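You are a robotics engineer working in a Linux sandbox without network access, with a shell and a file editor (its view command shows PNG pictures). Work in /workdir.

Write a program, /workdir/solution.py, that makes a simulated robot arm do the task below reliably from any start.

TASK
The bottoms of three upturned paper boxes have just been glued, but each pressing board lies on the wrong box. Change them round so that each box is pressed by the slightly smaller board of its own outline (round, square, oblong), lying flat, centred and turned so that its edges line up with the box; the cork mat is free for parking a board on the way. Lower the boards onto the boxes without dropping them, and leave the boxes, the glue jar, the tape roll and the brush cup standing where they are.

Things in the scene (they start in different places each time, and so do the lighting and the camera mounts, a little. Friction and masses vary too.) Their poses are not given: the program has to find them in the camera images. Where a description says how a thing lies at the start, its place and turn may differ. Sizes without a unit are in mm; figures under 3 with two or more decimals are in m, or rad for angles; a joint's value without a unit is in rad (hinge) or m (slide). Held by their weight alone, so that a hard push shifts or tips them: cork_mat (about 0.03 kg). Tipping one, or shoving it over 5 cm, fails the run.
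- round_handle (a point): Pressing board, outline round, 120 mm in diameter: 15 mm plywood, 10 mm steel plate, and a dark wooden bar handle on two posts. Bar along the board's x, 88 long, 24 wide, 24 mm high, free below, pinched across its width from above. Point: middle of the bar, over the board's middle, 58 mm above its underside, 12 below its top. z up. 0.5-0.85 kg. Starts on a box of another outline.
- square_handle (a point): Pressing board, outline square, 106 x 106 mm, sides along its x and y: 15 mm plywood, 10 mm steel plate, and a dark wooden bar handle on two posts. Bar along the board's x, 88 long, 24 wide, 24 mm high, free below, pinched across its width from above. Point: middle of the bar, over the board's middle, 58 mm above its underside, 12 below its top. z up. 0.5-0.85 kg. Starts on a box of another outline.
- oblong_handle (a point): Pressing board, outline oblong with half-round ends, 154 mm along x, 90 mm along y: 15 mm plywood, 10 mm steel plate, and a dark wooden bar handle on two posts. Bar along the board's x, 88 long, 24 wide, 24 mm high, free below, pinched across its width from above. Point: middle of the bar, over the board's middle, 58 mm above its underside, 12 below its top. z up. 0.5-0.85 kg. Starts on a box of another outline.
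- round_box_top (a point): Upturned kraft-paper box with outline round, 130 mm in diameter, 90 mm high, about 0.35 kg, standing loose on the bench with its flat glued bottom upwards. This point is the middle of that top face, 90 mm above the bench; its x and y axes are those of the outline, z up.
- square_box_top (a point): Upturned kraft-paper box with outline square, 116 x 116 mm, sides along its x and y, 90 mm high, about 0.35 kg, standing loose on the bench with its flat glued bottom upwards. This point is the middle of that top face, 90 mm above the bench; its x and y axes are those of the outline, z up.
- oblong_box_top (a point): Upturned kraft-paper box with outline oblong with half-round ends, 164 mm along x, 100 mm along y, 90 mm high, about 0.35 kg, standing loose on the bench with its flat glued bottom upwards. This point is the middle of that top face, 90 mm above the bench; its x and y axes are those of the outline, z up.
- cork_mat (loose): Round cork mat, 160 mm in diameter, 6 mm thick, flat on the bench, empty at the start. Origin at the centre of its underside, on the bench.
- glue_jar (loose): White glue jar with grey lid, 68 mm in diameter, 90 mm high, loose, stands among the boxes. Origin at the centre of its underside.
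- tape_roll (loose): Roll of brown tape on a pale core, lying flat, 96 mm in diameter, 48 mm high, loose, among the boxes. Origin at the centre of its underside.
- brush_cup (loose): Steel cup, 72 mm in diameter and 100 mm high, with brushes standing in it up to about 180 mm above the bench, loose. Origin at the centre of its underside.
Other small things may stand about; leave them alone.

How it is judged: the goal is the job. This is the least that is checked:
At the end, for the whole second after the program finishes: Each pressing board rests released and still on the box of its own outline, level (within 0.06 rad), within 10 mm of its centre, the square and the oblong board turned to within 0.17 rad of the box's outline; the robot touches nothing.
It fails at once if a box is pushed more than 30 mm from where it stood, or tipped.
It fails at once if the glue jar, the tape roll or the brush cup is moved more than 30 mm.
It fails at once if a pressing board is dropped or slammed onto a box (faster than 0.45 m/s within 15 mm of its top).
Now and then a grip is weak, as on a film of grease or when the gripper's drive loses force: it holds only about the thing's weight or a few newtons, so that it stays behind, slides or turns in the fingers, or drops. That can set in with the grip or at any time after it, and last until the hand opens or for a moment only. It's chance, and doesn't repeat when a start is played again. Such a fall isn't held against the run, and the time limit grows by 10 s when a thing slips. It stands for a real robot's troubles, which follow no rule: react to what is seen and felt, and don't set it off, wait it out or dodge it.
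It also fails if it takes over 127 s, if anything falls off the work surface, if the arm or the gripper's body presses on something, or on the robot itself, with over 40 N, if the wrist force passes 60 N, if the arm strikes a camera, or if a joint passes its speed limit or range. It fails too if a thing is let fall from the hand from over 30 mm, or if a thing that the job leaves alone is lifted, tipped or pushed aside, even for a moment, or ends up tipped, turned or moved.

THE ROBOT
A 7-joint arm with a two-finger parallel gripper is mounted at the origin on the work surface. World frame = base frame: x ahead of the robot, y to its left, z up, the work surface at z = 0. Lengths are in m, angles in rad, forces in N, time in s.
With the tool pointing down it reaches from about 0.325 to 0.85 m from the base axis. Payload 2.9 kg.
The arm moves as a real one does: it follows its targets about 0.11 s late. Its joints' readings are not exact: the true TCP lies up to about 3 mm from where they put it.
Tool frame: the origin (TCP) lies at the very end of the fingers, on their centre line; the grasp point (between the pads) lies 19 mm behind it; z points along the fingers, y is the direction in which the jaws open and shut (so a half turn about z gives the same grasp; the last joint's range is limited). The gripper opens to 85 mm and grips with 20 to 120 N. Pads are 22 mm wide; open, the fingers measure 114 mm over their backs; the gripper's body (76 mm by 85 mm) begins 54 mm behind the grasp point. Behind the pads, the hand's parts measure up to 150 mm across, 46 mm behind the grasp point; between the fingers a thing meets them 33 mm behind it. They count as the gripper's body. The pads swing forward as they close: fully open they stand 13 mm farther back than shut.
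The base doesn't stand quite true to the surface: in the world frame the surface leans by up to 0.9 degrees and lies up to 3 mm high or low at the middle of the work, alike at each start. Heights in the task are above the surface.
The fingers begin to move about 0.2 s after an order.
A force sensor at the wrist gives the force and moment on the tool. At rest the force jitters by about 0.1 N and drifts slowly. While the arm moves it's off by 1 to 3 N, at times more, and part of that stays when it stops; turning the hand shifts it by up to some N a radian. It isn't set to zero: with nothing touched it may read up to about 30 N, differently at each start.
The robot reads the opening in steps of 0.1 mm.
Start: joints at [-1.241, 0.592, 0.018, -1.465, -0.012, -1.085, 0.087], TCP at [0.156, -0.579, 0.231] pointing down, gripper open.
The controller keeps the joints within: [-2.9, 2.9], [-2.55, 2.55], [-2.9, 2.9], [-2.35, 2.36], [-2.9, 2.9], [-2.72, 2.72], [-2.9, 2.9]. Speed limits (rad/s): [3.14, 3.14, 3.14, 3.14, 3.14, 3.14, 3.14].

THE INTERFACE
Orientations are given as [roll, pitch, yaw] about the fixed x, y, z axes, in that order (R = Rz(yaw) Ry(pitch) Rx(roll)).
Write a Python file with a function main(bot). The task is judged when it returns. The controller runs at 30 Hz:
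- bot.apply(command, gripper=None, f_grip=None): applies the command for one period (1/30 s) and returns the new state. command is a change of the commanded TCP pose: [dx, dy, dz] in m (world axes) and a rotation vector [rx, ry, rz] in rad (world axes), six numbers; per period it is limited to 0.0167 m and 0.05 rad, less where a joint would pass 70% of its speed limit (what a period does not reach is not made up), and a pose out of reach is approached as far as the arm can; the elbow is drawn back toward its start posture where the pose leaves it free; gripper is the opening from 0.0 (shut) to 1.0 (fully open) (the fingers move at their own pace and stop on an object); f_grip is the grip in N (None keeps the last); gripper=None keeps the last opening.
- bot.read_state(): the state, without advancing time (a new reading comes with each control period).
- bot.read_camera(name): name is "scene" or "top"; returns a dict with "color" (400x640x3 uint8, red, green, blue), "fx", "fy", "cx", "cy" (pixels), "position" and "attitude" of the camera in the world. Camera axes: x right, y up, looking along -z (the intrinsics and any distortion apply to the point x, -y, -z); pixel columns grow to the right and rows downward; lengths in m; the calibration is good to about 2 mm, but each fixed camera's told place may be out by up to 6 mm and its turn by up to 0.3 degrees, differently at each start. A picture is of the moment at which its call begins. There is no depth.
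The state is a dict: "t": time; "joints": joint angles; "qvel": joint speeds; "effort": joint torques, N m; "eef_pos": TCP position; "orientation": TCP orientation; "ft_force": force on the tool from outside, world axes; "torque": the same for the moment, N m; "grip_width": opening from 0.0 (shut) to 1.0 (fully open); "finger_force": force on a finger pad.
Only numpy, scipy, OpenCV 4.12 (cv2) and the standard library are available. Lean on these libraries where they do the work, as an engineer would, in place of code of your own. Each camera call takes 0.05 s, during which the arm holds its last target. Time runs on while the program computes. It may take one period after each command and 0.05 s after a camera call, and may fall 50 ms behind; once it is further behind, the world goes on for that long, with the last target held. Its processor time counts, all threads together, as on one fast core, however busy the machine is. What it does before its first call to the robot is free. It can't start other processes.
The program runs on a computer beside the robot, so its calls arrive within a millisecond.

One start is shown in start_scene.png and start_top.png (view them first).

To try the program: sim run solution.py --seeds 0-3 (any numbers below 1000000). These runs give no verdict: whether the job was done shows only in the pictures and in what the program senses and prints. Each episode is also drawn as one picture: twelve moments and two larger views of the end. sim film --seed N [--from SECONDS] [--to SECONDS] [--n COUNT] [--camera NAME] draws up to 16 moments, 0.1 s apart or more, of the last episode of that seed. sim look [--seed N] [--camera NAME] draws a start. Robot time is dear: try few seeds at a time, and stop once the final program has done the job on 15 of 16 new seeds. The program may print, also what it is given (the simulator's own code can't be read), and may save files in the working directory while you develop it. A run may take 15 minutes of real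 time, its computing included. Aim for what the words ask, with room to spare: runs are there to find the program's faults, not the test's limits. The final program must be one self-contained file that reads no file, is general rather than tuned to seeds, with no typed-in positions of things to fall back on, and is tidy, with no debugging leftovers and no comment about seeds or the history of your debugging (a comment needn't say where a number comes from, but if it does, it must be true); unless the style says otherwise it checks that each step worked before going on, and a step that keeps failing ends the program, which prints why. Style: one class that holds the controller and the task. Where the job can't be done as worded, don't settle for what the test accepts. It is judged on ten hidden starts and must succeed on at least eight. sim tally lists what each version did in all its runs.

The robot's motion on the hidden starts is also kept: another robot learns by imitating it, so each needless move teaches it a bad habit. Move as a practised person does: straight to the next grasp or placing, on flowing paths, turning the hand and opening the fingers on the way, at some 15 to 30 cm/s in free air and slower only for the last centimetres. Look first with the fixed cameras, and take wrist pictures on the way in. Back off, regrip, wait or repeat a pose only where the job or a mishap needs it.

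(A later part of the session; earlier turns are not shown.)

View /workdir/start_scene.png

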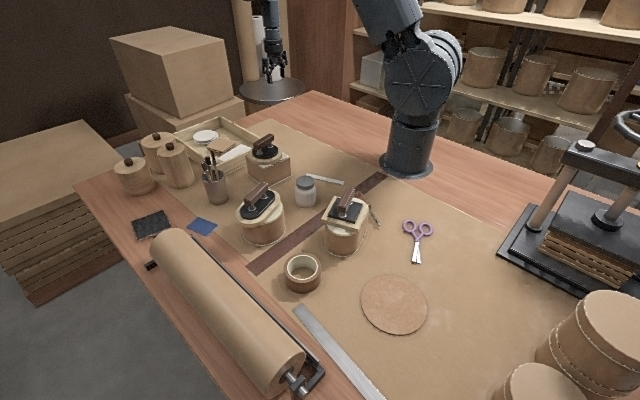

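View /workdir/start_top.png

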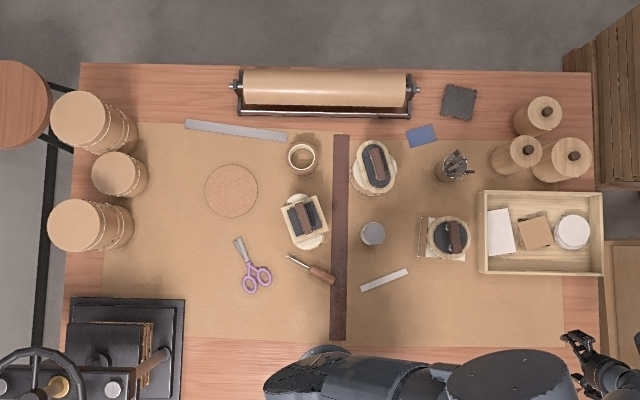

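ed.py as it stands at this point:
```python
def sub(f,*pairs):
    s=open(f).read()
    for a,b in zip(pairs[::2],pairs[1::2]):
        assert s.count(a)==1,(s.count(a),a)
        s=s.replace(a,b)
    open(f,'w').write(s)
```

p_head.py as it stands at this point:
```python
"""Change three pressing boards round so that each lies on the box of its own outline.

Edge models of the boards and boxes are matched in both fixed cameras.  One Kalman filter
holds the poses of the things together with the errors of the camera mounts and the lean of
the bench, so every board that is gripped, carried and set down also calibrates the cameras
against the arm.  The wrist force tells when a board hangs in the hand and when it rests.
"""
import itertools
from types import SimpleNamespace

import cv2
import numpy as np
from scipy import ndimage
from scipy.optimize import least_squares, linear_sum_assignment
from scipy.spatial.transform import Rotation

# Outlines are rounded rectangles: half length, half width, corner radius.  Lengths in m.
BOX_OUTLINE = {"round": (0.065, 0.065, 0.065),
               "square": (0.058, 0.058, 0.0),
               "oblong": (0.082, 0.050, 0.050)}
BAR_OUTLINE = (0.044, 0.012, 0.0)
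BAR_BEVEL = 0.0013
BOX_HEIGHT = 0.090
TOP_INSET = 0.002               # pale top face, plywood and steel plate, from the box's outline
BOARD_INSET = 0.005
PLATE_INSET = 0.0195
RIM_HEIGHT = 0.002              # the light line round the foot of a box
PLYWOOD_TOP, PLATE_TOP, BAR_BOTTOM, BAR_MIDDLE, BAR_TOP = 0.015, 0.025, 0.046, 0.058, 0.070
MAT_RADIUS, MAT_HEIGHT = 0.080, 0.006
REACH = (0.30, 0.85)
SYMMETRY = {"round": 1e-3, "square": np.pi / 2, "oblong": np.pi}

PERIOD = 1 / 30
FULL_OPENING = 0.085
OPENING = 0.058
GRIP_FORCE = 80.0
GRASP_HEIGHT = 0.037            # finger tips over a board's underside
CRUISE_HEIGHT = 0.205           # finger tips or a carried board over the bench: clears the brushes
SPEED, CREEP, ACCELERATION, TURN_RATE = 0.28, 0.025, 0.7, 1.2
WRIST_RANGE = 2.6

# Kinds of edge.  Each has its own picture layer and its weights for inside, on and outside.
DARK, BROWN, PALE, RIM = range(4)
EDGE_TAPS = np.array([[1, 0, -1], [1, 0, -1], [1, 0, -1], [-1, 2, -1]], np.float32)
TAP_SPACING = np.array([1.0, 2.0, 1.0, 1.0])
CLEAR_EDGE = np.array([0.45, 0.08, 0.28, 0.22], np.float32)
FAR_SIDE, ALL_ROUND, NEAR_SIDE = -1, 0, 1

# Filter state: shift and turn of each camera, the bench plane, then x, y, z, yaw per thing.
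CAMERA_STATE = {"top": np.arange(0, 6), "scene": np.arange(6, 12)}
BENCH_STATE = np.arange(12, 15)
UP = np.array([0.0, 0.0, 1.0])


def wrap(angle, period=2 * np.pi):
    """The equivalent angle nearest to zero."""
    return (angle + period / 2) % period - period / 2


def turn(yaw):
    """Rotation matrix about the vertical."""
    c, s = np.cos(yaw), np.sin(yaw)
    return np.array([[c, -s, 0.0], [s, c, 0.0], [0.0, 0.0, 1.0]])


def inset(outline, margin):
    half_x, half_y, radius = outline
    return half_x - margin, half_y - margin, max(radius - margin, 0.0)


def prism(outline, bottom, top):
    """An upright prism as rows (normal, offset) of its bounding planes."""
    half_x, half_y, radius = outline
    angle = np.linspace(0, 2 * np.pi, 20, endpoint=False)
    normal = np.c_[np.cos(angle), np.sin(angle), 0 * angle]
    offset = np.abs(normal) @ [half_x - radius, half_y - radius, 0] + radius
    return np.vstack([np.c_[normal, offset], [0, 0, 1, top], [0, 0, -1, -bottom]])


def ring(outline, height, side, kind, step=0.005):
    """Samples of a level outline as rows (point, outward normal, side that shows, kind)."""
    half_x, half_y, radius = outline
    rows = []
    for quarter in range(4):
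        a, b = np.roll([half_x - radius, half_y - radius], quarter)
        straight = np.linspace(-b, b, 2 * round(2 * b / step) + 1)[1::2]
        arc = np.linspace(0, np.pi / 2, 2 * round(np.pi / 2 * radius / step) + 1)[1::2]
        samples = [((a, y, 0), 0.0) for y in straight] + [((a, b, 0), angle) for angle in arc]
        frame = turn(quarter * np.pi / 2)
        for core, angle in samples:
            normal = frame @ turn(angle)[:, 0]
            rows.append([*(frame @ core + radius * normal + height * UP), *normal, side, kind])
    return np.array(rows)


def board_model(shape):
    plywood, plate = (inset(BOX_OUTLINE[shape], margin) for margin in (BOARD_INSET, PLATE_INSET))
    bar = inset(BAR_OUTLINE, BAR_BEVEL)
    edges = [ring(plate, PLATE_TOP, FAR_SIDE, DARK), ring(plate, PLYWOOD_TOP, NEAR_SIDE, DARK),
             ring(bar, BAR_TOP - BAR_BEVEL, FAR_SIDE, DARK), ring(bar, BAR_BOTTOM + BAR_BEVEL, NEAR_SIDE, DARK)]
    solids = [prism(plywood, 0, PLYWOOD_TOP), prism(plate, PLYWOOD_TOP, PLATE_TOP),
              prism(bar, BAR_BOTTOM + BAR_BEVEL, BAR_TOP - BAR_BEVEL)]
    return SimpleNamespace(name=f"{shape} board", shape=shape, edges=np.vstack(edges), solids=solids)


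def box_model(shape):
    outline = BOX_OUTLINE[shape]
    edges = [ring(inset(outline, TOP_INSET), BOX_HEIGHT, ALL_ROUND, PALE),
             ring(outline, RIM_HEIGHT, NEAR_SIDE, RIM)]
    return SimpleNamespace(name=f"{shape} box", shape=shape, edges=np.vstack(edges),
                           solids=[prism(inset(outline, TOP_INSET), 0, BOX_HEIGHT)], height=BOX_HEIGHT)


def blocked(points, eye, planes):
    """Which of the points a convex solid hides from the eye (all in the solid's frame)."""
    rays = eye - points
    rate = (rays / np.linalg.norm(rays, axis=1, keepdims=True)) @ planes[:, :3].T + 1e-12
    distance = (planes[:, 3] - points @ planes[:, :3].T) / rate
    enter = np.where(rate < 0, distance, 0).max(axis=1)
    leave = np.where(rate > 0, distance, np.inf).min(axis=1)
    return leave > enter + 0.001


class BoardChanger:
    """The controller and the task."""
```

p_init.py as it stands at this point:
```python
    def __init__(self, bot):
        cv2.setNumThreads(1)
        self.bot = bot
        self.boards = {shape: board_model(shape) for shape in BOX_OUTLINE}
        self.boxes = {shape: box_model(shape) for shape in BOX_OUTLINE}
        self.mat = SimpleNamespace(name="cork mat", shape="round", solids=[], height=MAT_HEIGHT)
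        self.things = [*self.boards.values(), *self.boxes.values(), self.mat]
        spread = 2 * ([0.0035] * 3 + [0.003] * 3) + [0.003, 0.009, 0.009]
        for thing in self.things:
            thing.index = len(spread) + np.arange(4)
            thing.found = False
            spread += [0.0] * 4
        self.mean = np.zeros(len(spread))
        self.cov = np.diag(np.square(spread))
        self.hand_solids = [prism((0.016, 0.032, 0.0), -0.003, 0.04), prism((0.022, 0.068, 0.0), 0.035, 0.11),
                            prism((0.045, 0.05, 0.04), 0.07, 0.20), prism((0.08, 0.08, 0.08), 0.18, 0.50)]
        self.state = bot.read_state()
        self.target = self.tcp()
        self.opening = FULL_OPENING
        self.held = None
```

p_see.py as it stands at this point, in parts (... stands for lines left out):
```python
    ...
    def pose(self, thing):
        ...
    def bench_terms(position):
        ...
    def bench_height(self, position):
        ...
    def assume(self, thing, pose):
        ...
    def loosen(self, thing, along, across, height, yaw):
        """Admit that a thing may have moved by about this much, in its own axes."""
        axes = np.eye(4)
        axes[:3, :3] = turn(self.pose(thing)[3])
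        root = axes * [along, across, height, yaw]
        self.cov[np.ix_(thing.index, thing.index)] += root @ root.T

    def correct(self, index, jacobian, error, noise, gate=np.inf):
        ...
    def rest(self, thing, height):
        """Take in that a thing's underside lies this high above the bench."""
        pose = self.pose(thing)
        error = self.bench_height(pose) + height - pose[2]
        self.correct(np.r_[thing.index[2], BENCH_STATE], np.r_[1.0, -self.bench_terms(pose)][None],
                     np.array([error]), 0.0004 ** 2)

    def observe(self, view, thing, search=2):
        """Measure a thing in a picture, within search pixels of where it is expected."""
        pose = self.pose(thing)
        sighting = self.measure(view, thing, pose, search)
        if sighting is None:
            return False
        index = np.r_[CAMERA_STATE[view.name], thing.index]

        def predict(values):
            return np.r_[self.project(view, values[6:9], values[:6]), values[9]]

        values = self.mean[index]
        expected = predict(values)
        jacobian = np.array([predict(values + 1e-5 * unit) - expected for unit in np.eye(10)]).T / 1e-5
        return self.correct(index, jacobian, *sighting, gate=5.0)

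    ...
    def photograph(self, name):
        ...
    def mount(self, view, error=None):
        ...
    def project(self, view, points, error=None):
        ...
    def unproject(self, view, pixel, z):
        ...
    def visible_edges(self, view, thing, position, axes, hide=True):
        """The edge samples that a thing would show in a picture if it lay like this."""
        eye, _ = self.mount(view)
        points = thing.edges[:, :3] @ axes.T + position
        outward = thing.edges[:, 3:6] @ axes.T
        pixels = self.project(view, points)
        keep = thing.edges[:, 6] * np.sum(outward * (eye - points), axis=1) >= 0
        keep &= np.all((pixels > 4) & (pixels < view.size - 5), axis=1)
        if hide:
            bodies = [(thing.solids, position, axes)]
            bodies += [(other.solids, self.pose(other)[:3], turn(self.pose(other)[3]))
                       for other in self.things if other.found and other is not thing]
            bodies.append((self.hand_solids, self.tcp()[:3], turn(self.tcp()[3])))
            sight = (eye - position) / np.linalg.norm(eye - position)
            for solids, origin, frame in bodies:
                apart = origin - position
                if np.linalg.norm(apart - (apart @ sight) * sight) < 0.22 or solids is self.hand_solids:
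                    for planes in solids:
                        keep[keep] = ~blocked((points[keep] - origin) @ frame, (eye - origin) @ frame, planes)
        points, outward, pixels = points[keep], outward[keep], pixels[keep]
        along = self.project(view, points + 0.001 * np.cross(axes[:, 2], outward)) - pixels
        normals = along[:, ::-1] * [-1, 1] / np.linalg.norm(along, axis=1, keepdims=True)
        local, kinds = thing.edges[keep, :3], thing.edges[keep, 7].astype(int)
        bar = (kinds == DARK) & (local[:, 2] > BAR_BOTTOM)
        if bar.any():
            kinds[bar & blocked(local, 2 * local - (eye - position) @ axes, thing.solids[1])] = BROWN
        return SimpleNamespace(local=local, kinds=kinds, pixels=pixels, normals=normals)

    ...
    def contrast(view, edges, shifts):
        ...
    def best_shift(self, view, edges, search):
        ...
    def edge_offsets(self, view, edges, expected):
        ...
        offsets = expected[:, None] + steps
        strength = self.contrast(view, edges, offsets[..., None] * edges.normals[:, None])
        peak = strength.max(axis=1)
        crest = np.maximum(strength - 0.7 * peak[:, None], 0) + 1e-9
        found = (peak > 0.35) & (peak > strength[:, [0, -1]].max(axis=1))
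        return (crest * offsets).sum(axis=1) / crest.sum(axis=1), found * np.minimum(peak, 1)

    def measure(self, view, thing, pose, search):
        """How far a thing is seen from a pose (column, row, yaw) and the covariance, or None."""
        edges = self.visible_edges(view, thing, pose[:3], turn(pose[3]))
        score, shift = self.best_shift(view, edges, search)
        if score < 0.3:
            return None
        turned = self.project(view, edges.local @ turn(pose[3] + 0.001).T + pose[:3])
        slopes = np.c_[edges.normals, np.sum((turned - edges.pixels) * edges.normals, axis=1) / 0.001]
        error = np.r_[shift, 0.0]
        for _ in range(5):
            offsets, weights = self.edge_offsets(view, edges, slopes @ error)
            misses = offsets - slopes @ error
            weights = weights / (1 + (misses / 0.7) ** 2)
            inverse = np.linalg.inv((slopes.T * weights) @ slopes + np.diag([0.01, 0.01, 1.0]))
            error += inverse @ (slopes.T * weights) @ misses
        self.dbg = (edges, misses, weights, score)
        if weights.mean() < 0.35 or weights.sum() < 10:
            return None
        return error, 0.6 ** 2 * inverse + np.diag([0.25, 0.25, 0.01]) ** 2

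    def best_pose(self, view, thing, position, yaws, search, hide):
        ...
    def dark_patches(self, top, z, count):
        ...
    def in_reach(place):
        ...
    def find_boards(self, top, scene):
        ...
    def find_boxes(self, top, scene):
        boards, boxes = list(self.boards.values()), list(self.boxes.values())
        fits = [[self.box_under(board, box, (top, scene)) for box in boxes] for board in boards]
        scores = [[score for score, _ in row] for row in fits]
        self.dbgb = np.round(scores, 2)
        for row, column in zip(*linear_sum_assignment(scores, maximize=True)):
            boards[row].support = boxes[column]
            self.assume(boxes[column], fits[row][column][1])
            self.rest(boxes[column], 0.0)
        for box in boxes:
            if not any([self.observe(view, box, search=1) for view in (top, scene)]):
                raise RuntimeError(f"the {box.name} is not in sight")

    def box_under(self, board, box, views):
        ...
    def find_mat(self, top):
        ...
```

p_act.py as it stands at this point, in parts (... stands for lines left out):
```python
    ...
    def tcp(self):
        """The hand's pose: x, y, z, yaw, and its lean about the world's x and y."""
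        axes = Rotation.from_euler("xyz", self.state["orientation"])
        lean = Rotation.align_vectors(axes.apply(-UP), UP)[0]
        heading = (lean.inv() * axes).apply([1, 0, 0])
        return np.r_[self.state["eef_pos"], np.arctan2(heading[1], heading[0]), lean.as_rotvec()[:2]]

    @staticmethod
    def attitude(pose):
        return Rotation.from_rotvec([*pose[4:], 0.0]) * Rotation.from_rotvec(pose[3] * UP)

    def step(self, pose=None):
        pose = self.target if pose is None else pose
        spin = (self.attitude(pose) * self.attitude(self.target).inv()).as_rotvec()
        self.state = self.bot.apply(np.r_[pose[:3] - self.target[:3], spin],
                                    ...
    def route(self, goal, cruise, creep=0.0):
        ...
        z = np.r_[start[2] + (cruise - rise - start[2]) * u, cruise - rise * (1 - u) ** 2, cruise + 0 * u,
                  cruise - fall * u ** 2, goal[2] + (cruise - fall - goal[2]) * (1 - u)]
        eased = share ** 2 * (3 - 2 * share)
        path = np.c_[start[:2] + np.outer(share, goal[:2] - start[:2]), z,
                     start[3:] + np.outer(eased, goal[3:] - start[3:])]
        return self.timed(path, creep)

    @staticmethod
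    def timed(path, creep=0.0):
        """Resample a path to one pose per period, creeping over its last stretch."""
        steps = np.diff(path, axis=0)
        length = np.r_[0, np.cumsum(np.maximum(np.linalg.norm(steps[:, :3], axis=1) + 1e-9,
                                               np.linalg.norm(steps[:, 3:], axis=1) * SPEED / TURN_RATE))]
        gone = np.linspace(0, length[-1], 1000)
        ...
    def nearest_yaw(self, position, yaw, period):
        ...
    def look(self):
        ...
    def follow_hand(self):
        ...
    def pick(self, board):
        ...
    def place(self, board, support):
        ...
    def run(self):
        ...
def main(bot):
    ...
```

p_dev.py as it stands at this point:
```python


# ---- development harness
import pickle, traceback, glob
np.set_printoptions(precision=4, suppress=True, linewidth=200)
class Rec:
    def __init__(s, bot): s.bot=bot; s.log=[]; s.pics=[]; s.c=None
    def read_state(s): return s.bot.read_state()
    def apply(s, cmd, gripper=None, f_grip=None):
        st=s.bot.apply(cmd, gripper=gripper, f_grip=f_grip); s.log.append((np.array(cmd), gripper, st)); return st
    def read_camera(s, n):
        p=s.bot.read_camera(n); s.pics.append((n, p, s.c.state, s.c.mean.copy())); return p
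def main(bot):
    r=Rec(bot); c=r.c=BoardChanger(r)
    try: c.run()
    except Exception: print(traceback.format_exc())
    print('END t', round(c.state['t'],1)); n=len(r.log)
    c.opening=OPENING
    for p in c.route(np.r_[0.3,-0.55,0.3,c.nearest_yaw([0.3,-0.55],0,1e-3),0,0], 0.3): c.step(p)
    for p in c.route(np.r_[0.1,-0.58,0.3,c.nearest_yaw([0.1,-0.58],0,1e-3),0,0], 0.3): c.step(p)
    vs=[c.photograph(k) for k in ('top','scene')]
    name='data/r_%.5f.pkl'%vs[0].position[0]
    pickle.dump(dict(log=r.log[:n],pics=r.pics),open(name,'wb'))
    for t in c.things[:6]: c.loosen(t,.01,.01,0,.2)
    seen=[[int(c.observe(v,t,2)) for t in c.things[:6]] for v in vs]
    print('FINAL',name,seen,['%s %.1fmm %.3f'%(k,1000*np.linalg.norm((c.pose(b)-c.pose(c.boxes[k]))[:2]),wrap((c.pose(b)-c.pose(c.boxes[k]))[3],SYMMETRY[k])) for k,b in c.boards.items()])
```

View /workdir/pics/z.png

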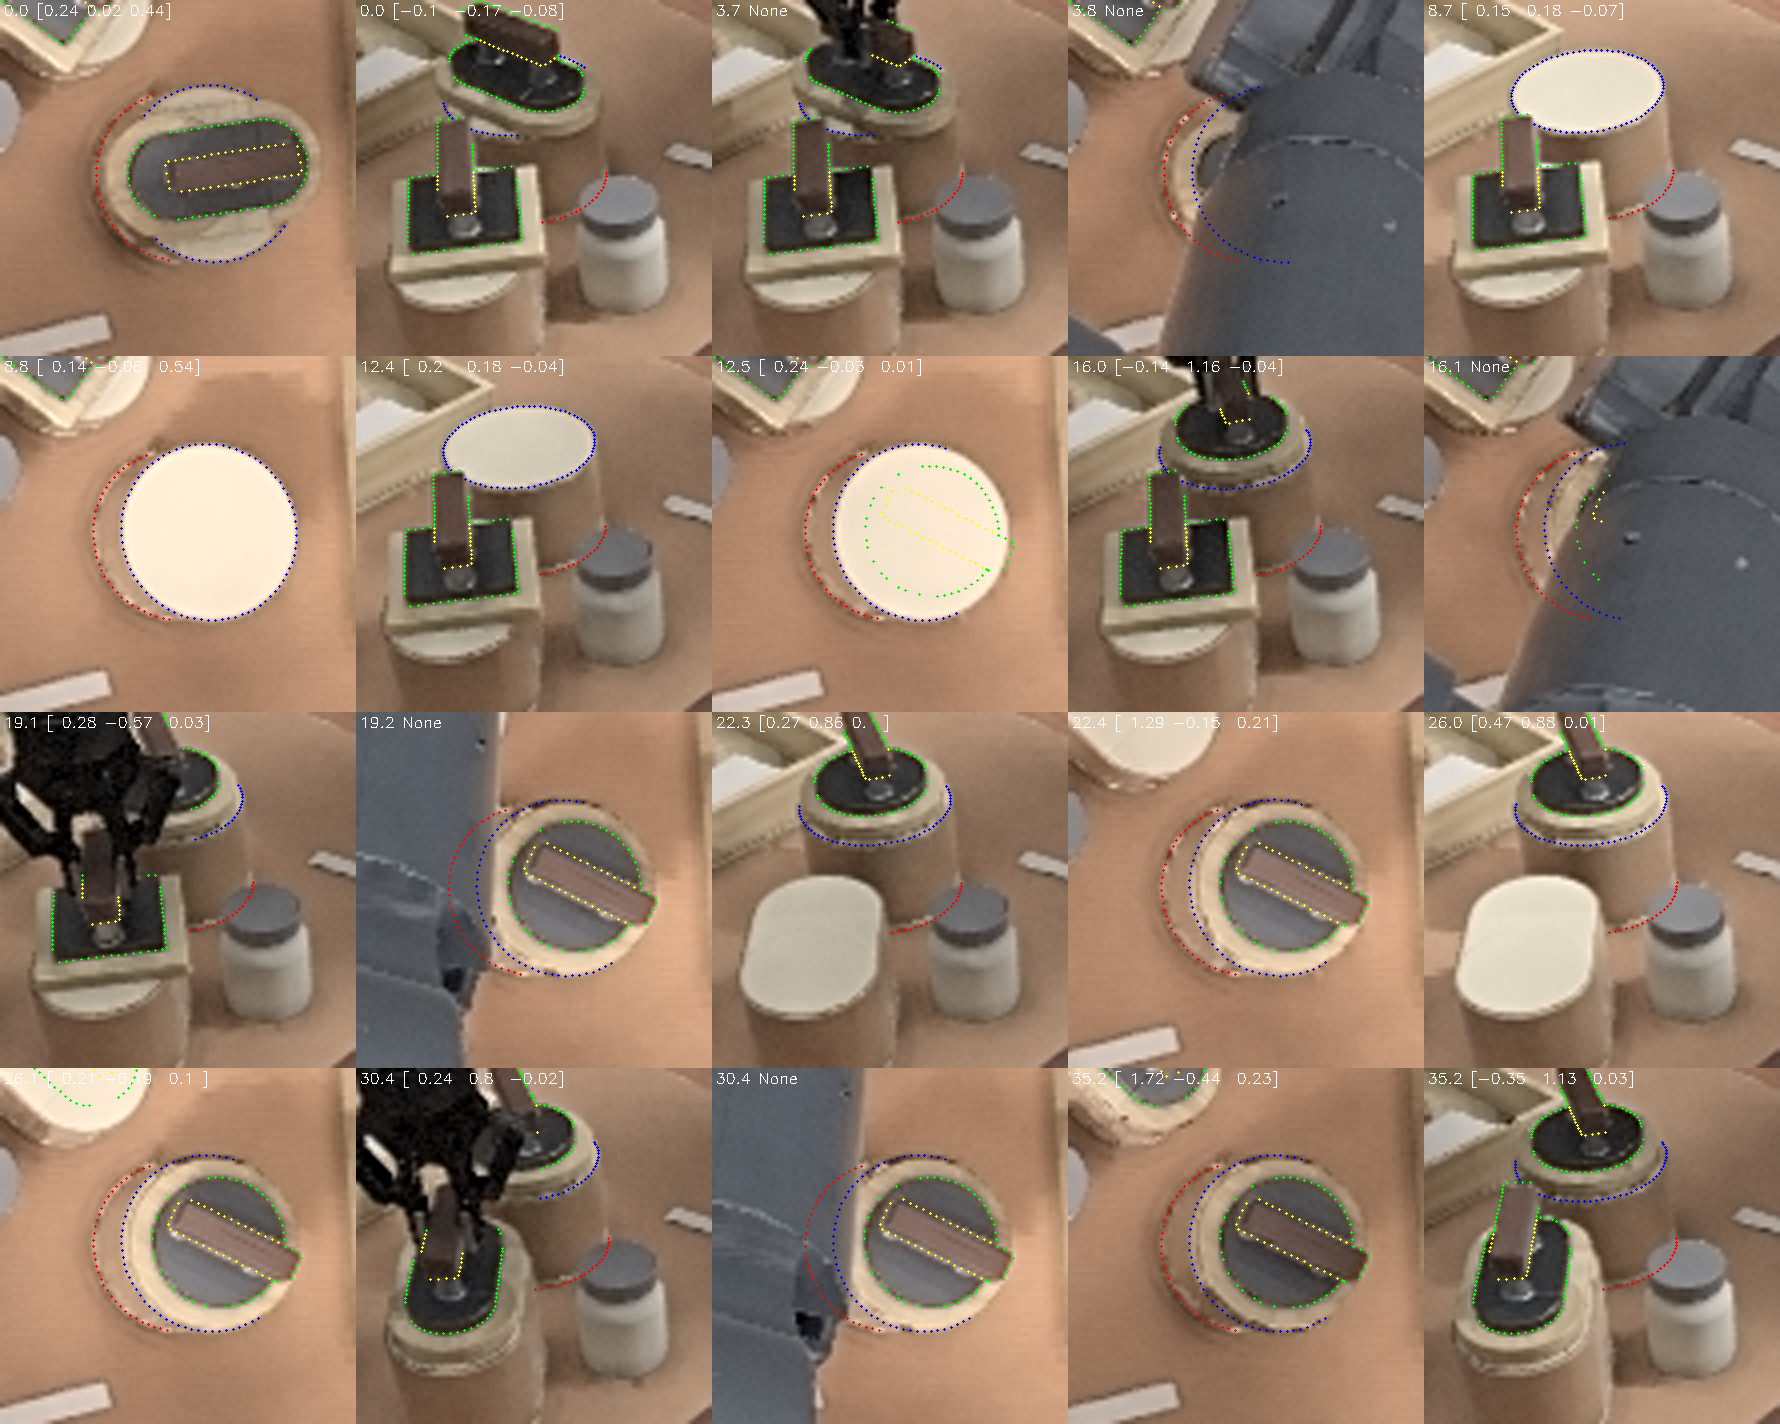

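```bash
cd /workdir; cat > p_act.py <<'E'
    def look(self, name):
        """Measure the boards and bare boxes that have changed since this camera last saw them."""
        due = [thing for thing in self.things if name in thing.unseen and not self.covered(thing)]
        if name == "top":       # the wrist hides what is under it
            due = [thing for thing in due if spacing(self.pose(thing), self.target) > 0.1]
        if due:
            view = self.photograph(name)
            for thing in due:
                if self.observe(view, thing, search=3):
                    thing.unseen.discard(name)

    def fit_freely(self, views, board, position, axes):
        """Refine all six freedoms of a board in both pictures; returns score, position, axes."""
        for _ in range(4):
            seen = [(view, self.visible_edges(view, board, position, axes)) for view in views]
            seen = [(view, edges, *self.edge_offsets(view, edges, np.zeros(len(edges.kinds))))
                    for view, edges in seen if len(edges.kinds)]
            if not seen:
                return 0.0, position, axes

            def misses(change):
                frame = cv2.Rodrigues(change[3:])[0] @ axes
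                rows = [change * [50, 50, 50, 2, 2, 2]]
                for view, edges, offsets, weights in seen:
                    moved = self.project(view, edges.local @ frame.T + position + change[:3]) - edges.pixels
                    rows.append(weights * (np.sum(moved * edges.normals, axis=1) - offsets))
                return np.concatenate(rows)

            change = least_squares(misses, np.zeros(6), loss="soft_l1", f_scale=0.5, max_nfev=3).x
            position, axes = position + change[:3], cv2.Rodrigues(change[3:])[0] @ axes
        weights = np.concatenate([weights for *_, weights in seen])
        return weights.sum() / (len(weights) + 20), position, axes

    def search_board(self, views, board, leans):
        """The best fit of a board anywhere within reach, starting from the given leans."""
        top, scene = views
        frames = [self.attitude([0, 0, 0, yaw, *lean]).as_matrix()
                  for lean in leans for yaw in np.linspace(0, np.pi, 12, endpoint=False)]
        taken = [self.project(top, self.pose(other)[:3] + PLATE_TOP * UP)
                 for other in self.boards.values() if other.found]
        guesses = []
        for place in self.dark_patches(top, BOX_HEIGHT / 2, 8):
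            if all(spacing(pixel, self.project(top, place + PLATE_TOP * UP)) > 6 for pixel in taken):
                for axes in frames:
                    score, shift = self.best_shift(top, self.visible_edges(top, board, place, axes, hide=False), 8)
                    guesses.append((score, self.project(top, place) + shift, axes))
        fits = [(0.0, None, None)]
        for _, pixel, axes in sorted(guesses, key=lambda guess: -guess[0])[:10]:
            places = [self.unproject(top, pixel, z) for z in np.arange(0, 0.17, 0.005)]
            scores = [self.best_shift(scene, self.visible_edges(scene, board, place, axes, hide=False), 1)[0]
                      for place in places]
            fits += [self.fit_freely(views, board, places[k], axes) for k in {0, int(np.argmax(scores))}]
        return max(fits, key=lambda fit: fit[0])

    def find_stray(self, views, board):
        """Find a board that has fallen, lying flat or leaning on something."""
        score, position, axes = self.search_board(views, board, [(0.0, 0.0)])
        if score < 0.62:
            leans = [tilt * turn(angle)[:2, 0] for tilt in (0.35, 0.7) for angle in np.arange(8) * np.pi / 4]
            score, position, axes = max((score, position, axes), self.search_board(views, board, leans),
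                                        key=lambda fit: fit[0])
        self.note('stray', board.name, score, position, axes is not None and axes[:, 2])
        if score < 0.42:
            raise RuntimeError(f"the {board.name} has fallen and is nowhere to be seen with its handle up")
        yaw, *lean = self.yaw_and_lean(axes)
        self.assume(board, np.r_[position, yaw])
        board.lean = np.array(lean) if np.hypot(*lean) > 0.1 else np.zeros(2)
        for height in (0.0, BOX_HEIGHT):
            if not board.lean.any() and abs(position[2] - self.bench_height(position) - height) < 0.01:
                on_mat = spacing(position, self.pose(self.mat)) < MAT_RADIUS
                self.rest(board, max(height, MAT_HEIGHT * on_mat))
        for view in views:
            self.observe(view, board, search=1)

    def survey_again(self, fallen):
        """Find a fallen board and whatever it has knocked out of place."""
        views = self.photograph("top"), self.photograph("scene")
        fallen.found = False
        for board in self.boards.values():
            board.found = board.found and any(self.in_place(view, board) for view in views)
        strays = [board for board in self.boards.values() if not board.found]
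        for board in strays:
            self.find_stray(views, board)
        for box in self.boxes.values():
            if all(board in strays for board in self.covered(box)):
                self.loosen(box, 0.01, 0.01, 0.0, 0.15)
                for view in views:
                    self.observe(view, box, search=2 if self.covered(box) else 8)
                self.loosen(box, 0.004, 0.004, 0.0, 0.05)

    def in_place(self, view, board):
        sighting = self.measure(view, board, self.pose(board), 2)
        return sighting is not None and np.all(np.abs(sighting[0]) < [1.0, 1.0, 0.06])

    # ------------------------------------------------------------------ motion

    @staticmethod
    def attitude(pose):
        """Rotation of a pose given as x, y, z, yaw and its lean about the world's x and y."""
        return Rotation.from_rotvec([*pose[4:], 0.0]) * Rotation.from_rotvec(pose[3] * UP)

    @staticmethod
    def yaw_and_lean(axes):
        hinge = np.cross(UP, axes[:, 2])
        lean = hinge / np.sinc(np.arccos(min(axes[2, 2], 1.0)) / np.pi)
        heading = Rotation.from_rotvec(-lean).apply(axes[:, 0])
        return np.r_[np.arctan2(heading[1], heading[0]), lean[:2]]

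    def tcp(self):
        """The hand's pose as the joints give it; no lean is pointing straight down."""
        axes = Rotation.from_euler("xyz", self.state["orientation"]).as_matrix() * [1, -1, -1]
        return np.r_[self.state["eef_pos"], self.yaw_and_lean(axes)]

    def width(self):
        return self.state["grip_width"] * FULL_OPENING

    def step(self, pose):
        """Command a pose for one period."""
        spin = (self.attitude(pose) * self.attitude(self.target).inv()).as_rotvec()
        self.state = self.bot.apply(np.r_[pose[:3] - self.target[:3], spin],
                                    gripper=self.opening / FULL_OPENING, f_grip=GRIP_FORCE)
        self.target = pose
        self.forces.append(self.state["ft_force"])

    def usual_force(self):
        return np.median(self.forces, axis=0)

    def give_way(self, free_force):
        """Stay for one period, yielding to any load beyond a light touch."""
        load = self.state["ft_force"] - free_force
        shift = np.clip(COMPLIANCE * (load - np.clip(load, -LIGHT_TOUCH, LIGHT_TOUCH)), -0.0004, 0.0004)
        self.step(self.target + np.r_[shift, 0, 0, 0])

    def arch(self, goal, cruise):
        """A path with rounded corners: up to the cruising height, across while turning, down."""
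        start = self.target
        cruise = max(cruise, start[2], goal[2])
        bend = min(0.5, 0.08 / (spacing(goal, start) + 1e-6))
        rise, fall = min(0.07, cruise - start[2]), min(0.07, cruise - goal[2])
        u = np.linspace(0, 1, 60)
        share = np.r_[0 * u, bend * u ** 2, bend + (1 - 2 * bend) * u, 1 - bend * (1 - u) ** 2, 1 + 0 * u]
        z = np.r_[start[2] + (cruise - rise - start[2]) * u, cruise - rise * (1 - u) ** 2, cruise + 0 * u,
                  cruise - fall * u ** 2, goal[2] + (cruise - fall - goal[2]) * (1 - u)]
        eased = share ** 2 * (3 - 2 * share)
        return np.c_[start[:2] + np.outer(share, goal[:2] - start[:2]), z,
                     start[3:] + np.outer(eased, goal[3:] - start[3:])]

    @staticmethod
    def timed(path, last_speed=0.06, last_stretch=0.0):
        """One pose per period along a path, easing to last_speed for its last stretch."""
        steps = np.diff(path, axis=0)
        length = np.r_[0, np.cumsum(np.maximum(np.linalg.norm(steps[:, :3], axis=1) + 1e-9,
                                               np.linalg.norm(steps[:, 3:], axis=1) * SPEED / TURN_RATE))]
        gone = np.linspace(0, length[-1], 1000)
        braking = last_speed + BRAKING * np.maximum(length[-1] - last_stretch - gone, 0)
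        speed = np.minimum(SPEED, np.minimum(np.sqrt(CREEP ** 2 + 2 * ACCELERATION * gone), braking))
        times = np.r_[0, np.cumsum(2 * np.diff(gone) / (speed[1:] + speed[:-1]))]
        gone = np.interp(np.arange(0, times[-1] + 3 * PERIOD, PERIOD), times, gone)
        poses = np.array([np.interp(gone, length, column) for column in path.T]).T
        return ndimage.uniform_filter1d(poses, 5, axis=0, mode="nearest")

    def travel(self, path):
        """Move the empty hand along a path; False, after backing off, if it runs into something."""
        poses = self.timed(path)
        for count, pose in enumerate(poses):
            self.step(pose)
            if count > len(self.forces) and np.linalg.norm(self.state["ft_force"] - self.usual_force()) > BUMP:
                for back in poses[count - 4::-1][:15]:
                    self.step(back)
                return False
        return True

    @staticmethod
    def wrist_yaws(pose, period):
        """The yaws equivalent to a pose's own that keep the last joint in range there."""
        bearing = np.arctan2(pose[1], pose[0])
        return pose[3] + period * np.arange(np.ceil((bearing - WRIST_RANGE - pose[3]) / period),
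                                            (bearing + WRIST_RANGE - pose[3]) / period)

    def placing_yaw(self, support, yaw):
        return min(self.wrist_yaws(self.pose(support), SYMMETRY[support.shape]), key=lambda new: abs(new - yaw))

    def rise(self):
        """Draw the open fingers up clear of the handle."""
        self.travel(np.array([self.target, self.target + np.r_[0.07 * UP, 0, 0, 0]]))

    def stand_aside(self):
        """Take the arm out of the cameras' way, to where it started."""
        self.travel(self.arch(np.r_[START[:3], min(self.wrist_yaws(START, ANY_TURN),
                                                   key=lambda yaw: abs(yaw - self.target[3])), 0, 0],
                              CRUISE_HEIGHT + GRASP_HEIGHT + 0.02))

    # ------------------------------------------------------------------ handling

    def pick(self, board, support):
        """Grip a board's handle, turned so that it takes little turning to lay it on a support."""
        pose = self.pose(board)
        yaw = min(self.wrist_yaws(pose, np.pi),
                  key=lambda yaw: abs(yaw - self.target[3]) + abs(self.placing_yaw(support, yaw) - yaw))
        normal = self.axes(board)[:, 2]
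        grasp = np.r_[pose[:3] + GRASP_HEIGHT * normal, yaw, board.lean]
        above = grasp + np.r_[(0.07 if board.lean.any() else 0.04) * normal, 0, 0, 0]
        cruise = CRUISE_HEIGHT if spacing(above, self.target) > 0.03 else 0.0
        self.opening = OPENING
        if not self.travel(np.vstack([self.arch(above, cruise), grasp])):
            return False
        self.empty_force = self.usual_force()
        self.opening = 0.0
        self.step(self.target)
        self.look("top")
        for _ in range(round(1.0 / PERIOD)):
            before = self.width()
            self.give_way(self.empty_force)
            if self.width() < OPENING - 0.01 and before - self.width() < 0.0005:
                break
        self.loosen(board, 0.001, 0.005, 0.0003, 0.05)
        for box in self.boxes.values():
            if board in self.covered(box):
                self.loosen(box, 0.003, 0.003, 0.0, 0.03)
        if abs(self.width() - 2 * BAR_OUTLINE[1]) > 0.006:
            return False
        self.hand_pose = self.tcp()
        across = self.attitude(self.hand_pose).apply([0, 1, 0])
        error = self.hand_pose[:4] - self.pose(board)
        self.correct(board.index, np.array([[*across, 0], [0, 0, 0, 1]]),
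                     np.array([across @ error[:3], wrap(error[3], np.pi)]), np.diag([0.0012, 0.01]) ** 2)
        self.look("scene")
        self.note('pick', board.name, 'track', self.hand_pose - grasp, 'w', self.width(), 'inhand', self.in_hand(board))
        return True

    def in_hand(self, board):
        """The middle of the held board's underside, from the finger tips, in the hand's axes."""
        return self.attitude(self.hand_pose).inv().apply(self.pose(board)[:3] - self.hand_pose[:3])

    def follow_hand(self, board):
        """Move the held board's estimate along with the hand."""
        before, now = self.hand_pose, self.tcp()
        motion = np.eye(4)
        motion[:3, :3] = (self.attitude(now) * self.attitude(before).inv()).as_matrix()
        self.mean[board.index] = now[:4] + motion @ (self.pose(board) - before[:4])
        self.cov[board.index, :] = motion @ self.cov[board.index, :]
        self.cov[:, board.index] = self.cov[:, board.index] @ motion.T
        self.loosen(board, 0.001, 0.001, 0.001, 0.01)
        self.hand_pose, board.lean = now, np.zeros(2)

    def holding(self):
        return self.width() > BAR_OUTLINE[1]

    def hangs_as_gripped(self, board):
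        """Whether the scene camera shows that the carried board has not slid in the fingers."""
        self.follow_hand(board)
        view = self.photograph("scene")
        sighting = self.measure(view, board, self.pose(board), 3)
        self.note('  hang', sighting and sighting[0], self.dbg[2].mean())
        pixel = np.linalg.norm(self.pose(board)[:3] - view.position) / view.focal[0]
        return sighting is not None and np.hypot(*sighting[0][:2]) * pixel < 0.004

    def set_down(self, board, support, cruise):
        """Carry the held board over a support and lower it until that takes its weight."""
        offset, pose = self.in_hand(board), self.pose(support)
        yaw = self.placing_yaw(support, self.target[3])
        seat = pose[:3] + support.height * UP - turn(yaw) @ offset
        goal = np.r_[seat - OVERTRAVEL * UP, yaw, 0, 0]
        poses = deque(self.timed(self.arch(goal, cruise - offset[2]), CREEP, OVERTRAVEL + 0.002))
        leaving, checked = len(poses) - len(self.forces), False
        while poses and self.holding():
            self.step(poses.popleft())
            if len(poses) > leaving or spacing(self.target, goal) > 0.001:
                continue
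            if not checked and self.target[2] < seat[2] + 0.03:
                checked = True
                if not self.hangs_as_gripped(board):
                    poses = deque(self.timed(np.array([self.target, goal]), 1.5 * CREEP, np.inf))
            if checked and self.state["ft_force"][2] - self.usual_force()[2] > TOUCH:
                self.note('  touch', self.state["eef_pos"] - seat, self.target[2] - seat[2], self.state["ft_force"] - self.usual_force(), 'weight', self.empty_force[2] - self.usual_force()[2])
                return self.settle()
        return False

    def settle(self):
        """After a first touch, stop the lagging arm and let the board's weight off the hand."""
        free_force = np.r_[self.usual_force()[:2], self.empty_force[2]]
        self.step(np.r_[self.target[:2], self.state["eef_pos"][2] - 0.001, self.target[3:]])
        for _ in range(5):
            self.give_way(free_force)
        self.empty_force = free_force
        return self.holding()

    def place(self, board, support):
        """Lay the held board on a support, see that it lies right, and let go."""
        near = spacing(self.target, self.pose(support)) < 0.02 and not board.lean.any()
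        for attempt in range(3):
            hop = self.pose(support)[2] + support.height + 0.015
            if not self.set_down(board, support, hop if near or attempt else CRUISE_HEIGHT):
                return False
            self.follow_hand(board)
            gap = self.pose(board)[2] - self.pose(support)[2] - support.height
            if abs(gap) > 0.005:
                self.loosen(board, 0.01, 0.0, 0.05, 0.0)
            self.rest(board, support.height)
            self.look("scene")
            self.note('place', board.name, support.name, 'gap', gap, 'off', (self.pose(board) - self.pose(support)), board.unseen)
            if support is self.mat or self.lies_on(board, support, PLACING_TOLERANCE):
                break
        self.release()
        self.loosen(board, 0.001, 0.001, 0.0, 0.01)
        return True

    def release(self):
        self.opening = OPENING
        self.give_way(self.empty_force)
        self.look("top")
        for _ in range(round(1.5 / PERIOD)):
            self.give_way(self.empty_force)
            if self.width() > 2 * BAR_OUTLINE[1] + 0.008 and self.state["finger_force"] < 1.0:
                return
        raise RuntimeError("the fingers do not open")

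    def recover(self, board, origin):
        """After a failed move, open the hand and find out where the board is."""
        if self.holding():
            self.release()
            self.rise()
        self.opening = OPENING
        for _ in range(round(0.4 / PERIOD)):
            self.step(self.target)
        if not origin[4:].any() and spacing(self.target, origin) < 0.08:
            self.assume(board, origin[:4])
            self.rest(board, origin[2] - self.bench_height(origin))
            view = self.photograph("scene")
            if self.observe(view, board, search=4) and self.fit_score(view, board) > 0.6:
                self.note('stayed', self.pose(board) - origin[:4], self.fit_score(view, board))
                return
        self.stand_aside()
        self.survey_again(board)

    def fit_score(self, view, thing):
        return self.best_shift(view, self.visible_edges(view, thing, self.pose(thing)[:3], self.axes(thing)), 0)[0]

    # ------------------------------------------------------------------ task

    def covered(self, support):
        """The boards that lie on a box or the mat, or overhang it."""
        if support in self.boards.values():
            return []
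        top = self.pose(support)[2] + support.height
        return [board for board in self.boards.values()
                if spacing(self.pose(board), self.pose(support)) < 0.125
                and (board.lean.any() or self.pose(board)[2] > top - 0.02)]

    def lies_on(self, board, box, tolerance):
        apart = self.pose(board) - self.pose(box)
        return (np.hypot(*apart[:2]) < tolerance and abs(wrap(apart[3], SYMMETRY[box.shape])) < YAW_TOLERANCE
                and abs(apart[2] - box.height) < 0.01 and not board.lean.any())

    def round_trip(self, first):
        """The hand's travel if this board is the one to be parked."""
        stops, board = [first, self.mat], first
        for _ in self.boards:
            freed = min(self.boxes.values(), key=lambda box: spacing(self.pose(box), self.pose(board)))
            board = self.boards[freed.shape]
            stops += [self.mat if board is first else board, freed]
        places = [self.target] + [self.pose(stop) for stop in stops]
        return sum(map(spacing, places, places[1:]))

    def next_move(self):
        """The board to move next and where to, or None when the job is done."""
        wrong = [board for shape, board in self.boards.items()
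                 if not self.lies_on(board, self.boxes[shape], FINAL_TOLERANCE)]
        if not wrong:
            return None
        ready = [board for board in wrong if all(other is board for other in self.covered(self.boxes[board.shape]))]
        perched = [board for board in wrong if board.lean.any() or self.pose(board)[2] > BOX_HEIGHT + 0.02]
        if perched:
            board = max(perched, key=lambda board: self.pose(board)[2])
        elif ready:
            board = min(ready, key=lambda board: spacing(self.pose(board), self.target))
        else:
            board = min(wrong, key=self.round_trip)
        if board in ready:
            return board, self.boxes[board.shape]
        if any(other is not board for other in self.covered(self.mat)):
            raise RuntimeError(f"there is no free place for the {board.name}")
        return board, self.mat

    def run(self):
        top, scene = self.photograph("top"), self.photograph("scene")
        self.find_boards(top, scene)
        self.find_boxes(top, scene)
        self.find_mat(top)
        for thing in self.things:
            thing.unseen.clear()
        for _ in range(MOST_MOVES):
            if self.next_move() is None:
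                self.rise()
                self.look("scene")
                if self.next_move() is None:
                    return
            board, support = self.next_move()
            origin = np.r_[self.pose(board), board.lean]
            if not self.pick(board, support):
                print(f"No grip on the {board.name}; looking again.")
                self.recover(board, origin)
            elif not self.place(board, support):
                print(f"The {board.name} did not reach the {support.name}; looking for it.")
                self.note('LOST', self.target)
                self.recover(board, origin)
        raise RuntimeError(f"the boards are still not right after {MOST_MOVES} moves")

    def note(self, *a): print('%.2f' % self.state['t'], *[round(float(x), 4) if isinstance(x, (float, np.floating)) else x for x in a])


def main(bot):
    try:
        BoardChanger(bot).run()
    except RuntimeError as reason:
        print(f"Stopped: {reason}.")
    else:
        print("Each board lies on its own box.")
E
python3 - <<'E'
from ed import sub
s=open('p_head.py').read()
a=s.index('SYMMETRY =');b=s.index('# Kinds of edge')
s=s[:a]+'''ANY_TURN = 0.01
SYMMETRY = {"round": ANY_TURN, "square": np.pi / 2, "oblong": np.pi}

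PERIOD = 1 / 30
START = np.array([0.156, -0.579, 0.231, -1.307, 0.0, 0.0])     # the arm's commanded pose at the start
FULL_OPENING, OPENING = 0.085, 0.058
GRIP_FORCE = 45.0
GRASP_HEIGHT = 0.038            # finger tips over a board's underside
CRUISE_HEIGHT = 0.205           # finger tips or a carried board over the bench: clears the brushes
OVERTRAVEL = 0.015              # how far below the expected touch the hand may feel for it
SPEED, CREEP, ACCELERATION, TURN_RATE = 0.28, 0.014, 0.6, 1.2
BRAKING = 4.0                   # speed per distance still to go
WRIST_RANGE = 2.5
TOUCH, LIGHT_TOUCH, BUMP = 3.5, 5.0, 18.0       # N
COMPLIANCE = 1.5e-5             # m per N and period
PLACING_TOLERANCE, FINAL_TOLERANCE, YAW_TOLERANCE = 0.005, 0.007, 0.09
MOST_MOVES = 12

'''+s[b:]
open('p_head.py','w').write(s)
sub('p_head.py','import itertools\n','from collections import deque\n','def turn(yaw):','''def spacing(a, b):
    """Level distance between two places."""
    return np.hypot(a[0] - b[0], a[1] - b[1])


def turn(yaw):''')
sub('p_init.py','thing.found = False','thing.found, thing.lean, thing.unseen = False, np.zeros(2), set()','''        self.target = self.tcp()
''','''        self.target = START
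''','''        self.held = None
''','''        self.forces = deque([self.state["ft_force"]], maxlen=15)
        self.empty_force = self.usual_force()
        self.hand_pose = self.tcp()
''')
sub('p_see.py','''+= root @ root.T
''','''+= root @ root.T
        thing.unseen = set(CAMERA_STATE)
''','''    @staticmethod
    def bench_terms''','''    def axes(self, thing):
        return self.attitude(np.r_[self.pose(thing), thing.lean]).as_matrix()

    @staticmethod
    def bench_terms''','turn(self.pose(other)[3])','self.axes(other)',
'''            bodies.append((self.hand_solids, self.tcp()[:3], turn(self.tcp()[3])))''','''            bodies.append((self.hand_solids, self.state["eef_pos"], self.attitude(self.tcp()).as_matrix()))''',
'''        edges = self.visible_edges(view, thing, pose[:3], turn(pose[3]))''','''        pose, axes = self.pose(thing), self.axes(thing)
        edges = self.visible_edges(view, thing, pose[:3], axes)''','turn(pose[3] + 0.001).T','(axes @ turn(0.001)).T',
'def measure(self, view, thing, pose, search)','def measure(self, view, thing, search)','from a pose (column','from its estimate (column',
'''        pose = self.pose(thing)
        sighting = self.measure(view, thing, pose, search)''','''        sighting = self.measure(view, thing, search)''',
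'''            boards[row].support = boxes[column]
''','')
sub('p_act.py','board, self.pose(board), 2)','board, 2)','board, self.pose(board), 3)','board, 3)')
sub('p_dev.py',"""    for p in c.route(np.r_[0.3,-0.55,0.3,c.nearest_yaw([0.3,-0.55],0,1e-3),0,0], 0.3): c.step(p)
    for p in c.route(np.r_[0.1,-0.58,0.3,c.nearest_yaw([0.1,-0.58],0,1e-3),0,0], 0.3): c.step(p)
""","    c.stand_aside()\n","for t in c.things[:6]: c.loosen","for t in c.things[:3]: c.loosen","for t in c.things[:6]] for","for t in c.things[:3]] for","print('FINAL',name,","print('FINAL',name,c.mean[12:15],")
E
sh mk; time sim run dev.py --seeds 2-5
```

```text
seed 2: ran (34.92 s, 0.63 s of it while the program computed)
  peaks (forces smoothed over 0.04 s; joint_speed as a share of its limit): {'wrist_N': 23.08, 'joint_speed': 0.51}
  printed:
    4.33 pick oblong board track [-0.0019 -0.0005 -0.     -0.0007 -0.0009  0.0027] w 0.0234 inhand [ 0.0024  0.0001 -0.0381]
    6.25   hang [ 0.3891 -0.1789  0.0058] 0.8773
    7.13   touch [-0.0008 -0.     -0.0002] -0.0021 [-0.4269  5.0582 18.8505] weight 6.8891
    7.33 place oblong board cork mat gap -0.0003 off [-0.001   0.0006  0.006   0.1139] {'top'}
    10.75 pick round board track [-0.0002 -0.0005 -0.0013 -0.0016 -0.0009  0.0019] w 0.0235 inhand [-0.0003 -0.0001 -0.0365]
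    12.67   hang [-0.3217  0.1306 -0.0452] 0.9051
    13.42   touch [ 0.0001 -0.0005  0.0019] -0.0004 [0.4763 1.0212 9.5294] weight 8.0112
    13.62 place round board round box gap 0.0019 off [ 0.0008 -0.0014  0.09    1.8701] {'top'}
    17.33 pick square board track [-0.0019 -0.0018 -0.0001  0.0001 -0.0028  0.0019] w 0.0232 inhand [ 0.0042 -0.0001 -0.0384]
    19.12   hang [-0.0723 -0.3318 -0.0118] 0.8612
    19.93   touch [ 0.0009 -0.0024  0.0008] -0.0015 [-1.3304  1.701   8.5437] weight 6.4442
    20.13 place square board square box gap 0.0007 off [ 0.0006 -0.0029  0.09   -0.0173] {'top'}
    23.48 pick oblong board track [ 0.001  -0.0008  0.0018 -0.0015 -0.0006 -0.0036] w 0.0234 inhand [-0.0011  0.0003 -0.04  ]
    26.83   hang [-0.3189 -0.7747 -0.0129] 0.7929
    27.85   touch [ 0.0002 -0.0003 -0.0021] -0.0043 [-3.2354 -1.5834  5.5125] weight 6.6185
    28.05 place oblong board oblong box gap -0.0022 off [ 0.0002 -0.0006  0.0899 -0.0215] {'top'}
    END t 29.1
    FINAL data/r_0.39847.pkl [-0.0008  0.0043 -0.0058] [[1, 1, 1], [1, 1, 1]] ['round 1.5mm -0.005', 'square 1.4mm -0.016', 'oblong 2.2mm -0.003']
seed 3: ran (36.48 s, 0.63 s of it while the program computed)
  peaks (forces smoothed over 0.04 s; joint_speed as a share of its limit): {'wrist_N': 23.57, 'joint_speed': 0.36}
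  printed:
    4.23 pick oblong board track [ 0.0004 -0.0001  0.0004 -0.0007  0.0001 -0.0005] w 0.0234 inhand [ 0.0002  0.0001 -0.0384]
    6.15   hang [-0.255   0.152   0.0439] 0.802
    7.00   touch [ 0.0003 -0.0004  0.0005] -0.0019 [-2.4779  2.5077  8.5806] weight 6.9832
    7.20 place oblong board cork mat gap 0.0005 off [ 0.0007 -0.0008  0.006   0.8954] {'top'}
    10.85 pick round board track [-0.0019 -0.0013  0.0004 -0.0005 -0.0012  0.0015] w 0.0234 inhand [-0.0013 -0.0002 -0.038 ]
    13.00   hang [-0.027   0.1609  0.0032] 0.7638
    13.82   touch [ 0.0001 -0.0005  0.0011] -0.0012 [-0.1942  1.9261  9.7244] weight 7.117
    14.02 place round board round box gap 0.0011 off [-0.0001 -0.0011  0.09    1.7823] {'top'}
    18.23 pick square board track [-0.0008 -0.001   0.0004 -0.0003 -0.0013  0.0001] w 0.0234 inhand [ 0.0016 -0.0001 -0.0386]
    20.08   hang [-0.0176 -0.2457  0.0045] 0.7703
    20.90   touch [-0.0008 -0.0006  0.0005] -0.0013 [-2.4438  4.0254 25.2308] weight 6.0475
    21.10 place square board square box gap 0.0005 off [-0.0011 -0.0009  0.0901  1.5628] {'top'}
    24.72 pick oblong board track [-0.0001 -0.0005 -0.0003 -0.0013  0.0002  0.0004] w 0.0234 inhand [ 0.0005 -0.0002 -0.0375]
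    28.40   hang [-0.2434 -0.3466 -0.023 ] 0.887
    29.35   touch [ 0.0003 -0.0005 -0.0009] -0.0032 [-2.694  -2.1956  5.4666] weight 6.7987
    29.55 place oblong board oblong box gap -0.0009 off [ 0.0007 -0.0008  0.0899 -0.0102] {'top'}
    END t 30.6
    FINAL data/r_0.41149.pkl [ 0.      0.0038 -0.0073] [[1, 1, 1], [1, 1, 1]] ['round 0.6mm -0.004', 'square 2.4mm 0.001', 'oblong 1.1mm -0.009']
seed 4: ran (36.7 s, 0.63 s of it while the program computed)
  peaks (forces smoothed over 0.04 s; joint_speed as a share of its limit): {'wrist_N': 19.72, 'joint_speed': 0.5}
  printed:
    3.33 pick oblong board track [ 0.0016 -0.0008  0.0019 -0.0018 -0.0013 -0.0049] w 0.0232 inhand [-0.0002 -0.0005 -0.04  ]
    5.25   hang [ 0.1289 -0.2821 -0.0054] 0.8043
    6.10   touch [ 0.0001 -0.0004  0.0005] -0.0019 [-3.4467  3.1296 12.9623] weight 5.8357
    6.30 place oblong board cork mat gap 0.0004 off [ 0.     -0.0008  0.006   1.2038] {'top'}
    9.62 pick round board track [-0.0013 -0.0009  0.0006 -0.0005 -0.0005  0.0003] w 0.0232 inhand [-0.0002  0.0004 -0.0394]
    12.17   hang [0.7028 1.0987 0.1236] 0.7653
    13.65   touch [-0.0001 -0.0004  0.003 ] 0.0006 [ 0.6996  3.4215 24.0304] weight 5.4248
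    13.85 place round board round box gap 0.0029 off [-0.0002  0.0004  0.09    1.395 ] {'top'}
    18.17 pick square board track [-0.0027 -0.0019 -0.0007  0.0014 -0.0036  0.0027] w 0.0232 inhand [ 0.0031 -0.0003 -0.0376]
    20.05   hang [ 0.5524 -0.0961 -0.0089] 0.7011
    20.93   touch [ 0.0006 -0.0011 -0.    ] -0.0021 [-1.3292  3.3605 17.8773] weight 6.1696
    21.13 place square board square box gap 0.0 off [ 0.0006 -0.0005  0.09   -1.5766] {'top'}
    24.65 pick oblong board track [-0.0017 -0.0007  0.0007  0.0015 -0.0017  0.0014] w 0.0234 inhand [ 0.0014  0.0002 -0.0387]
    28.00   hang [-2.0878 -1.6348  0.1011] 0.8002
    29.48   touch [-0.0001 -0.0004 -0.0002] -0.0026 [-1.76   -0.1726  5.8297] weight 6.0614
    29.68 place oblong board oblong box gap -0.0006 off [-0.0005 -0.0022  0.0902  0.0057] {'top'}
    END t 30.8
    FINAL data/r_0.38810.pkl [-0.0007 -0.0012 -0.006 ] [[1, 1, 1], [1, 1, 1]] ['round 0.9mm 0.001', 'square 1.5mm -0.014', 'oblong 1.0mm -0.005']
seed 5: ran (34.86 s, 0.64 s of it while the program computed)
  peaks (forces smoothed over 0.04 s; joint_speed as a share of its limit): {'wrist_N': 26.1, 'joint_speed': 0.52}
  printed:
    3.74 pick square board track [ 0.0006 -0.0004  0.0004 -0.0019  0.0003 -0.0015] w 0.0234 inhand [ 0.0004  0.0001 -0.0382]
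    5.96   hang [ 0.4234 -0.2393 -0.016 ] 0.8527
    6.88   touch [-0.0002  0.0008 -0.0012] -0.0027 [-2.112   2.1388  9.7641] weight 6.1462
    7.08 place square board cork mat gap -0.0013 off [-0.0008  0.0013  0.006   0.8256] {'top'}
    11.69 pick oblong board track [-0.0003  0.      0.0011  0.      0.0002 -0.0011] w 0.0232 inhand [-0.0004 -0.0003 -0.0395]
    14.64   hang [0.4953 0.3989 0.0368] 0.8572
    15.43   touch [ 0.0001 -0.0006  0.0016] -0.0007 [-1.2451  3.7847 18.7722] weight 7.6156
    15.62 place oblong board oblong box gap 0.0016 off [-0.0003  0.0001  0.0901  0.0061] {'top'}
    18.44 pick round board track [-0.0006 -0.0001 -0.003  -0.0006  0.0005  0.0039] w 0.0234 inhand [ 0.0007 -0.0001 -0.0353]
    21.39   hang [ 0.0992 -0.5909  0.0244] 0.847
    22.34   touch [-0.0006  0.0005 -0.0009] -0.003 [-0.926  -1.2612  6.7034] weight 4.9001
    22.54 place round board round box gap -0.001 off [-0.0007  0.0008  0.0901  1.8984] {'top'}
    25.89 pick square board track [ 0.0006  0.      0.0007 -0.0021  0.0011 -0.0013] w 0.0234 inhand [ 0.0006 -0.0006 -0.0389]
    28.27   hang [-0.4776  0.5294  0.0151] 0.7875
    29.09   touch [-0.     -0.0005  0.0009] -0.0014 [-1.6879  2.3161  8.7388] weight 6.0939
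    29.29 place square board square box gap 0.0008 off [ 0.0011 -0.001   0.09    0.0012] {'top'}
    END t 30.4
    FINAL data/r_0.39702.pkl [-0.0002  0.0014 -0.0076] [[1, 1, 1], [1, 1, 1]] ['round 0.6mm -0.004', 'square 1.5mm -0.001', 'oblong 1.2mm -0.006']
seed 2 drawn, picture: /workdir/pics/film_18_2.png
seed 3 drawn, picture: /workdir/pics/film_18_3.png
seed 4 drawn, picture: /workdir/pics/film_18_4.png
seed 5 drawn, picture: /workdir/pics/film_18_5.png
4 run

real	0m48.340s
user	0m0.027s
sys	0m0.004s
```

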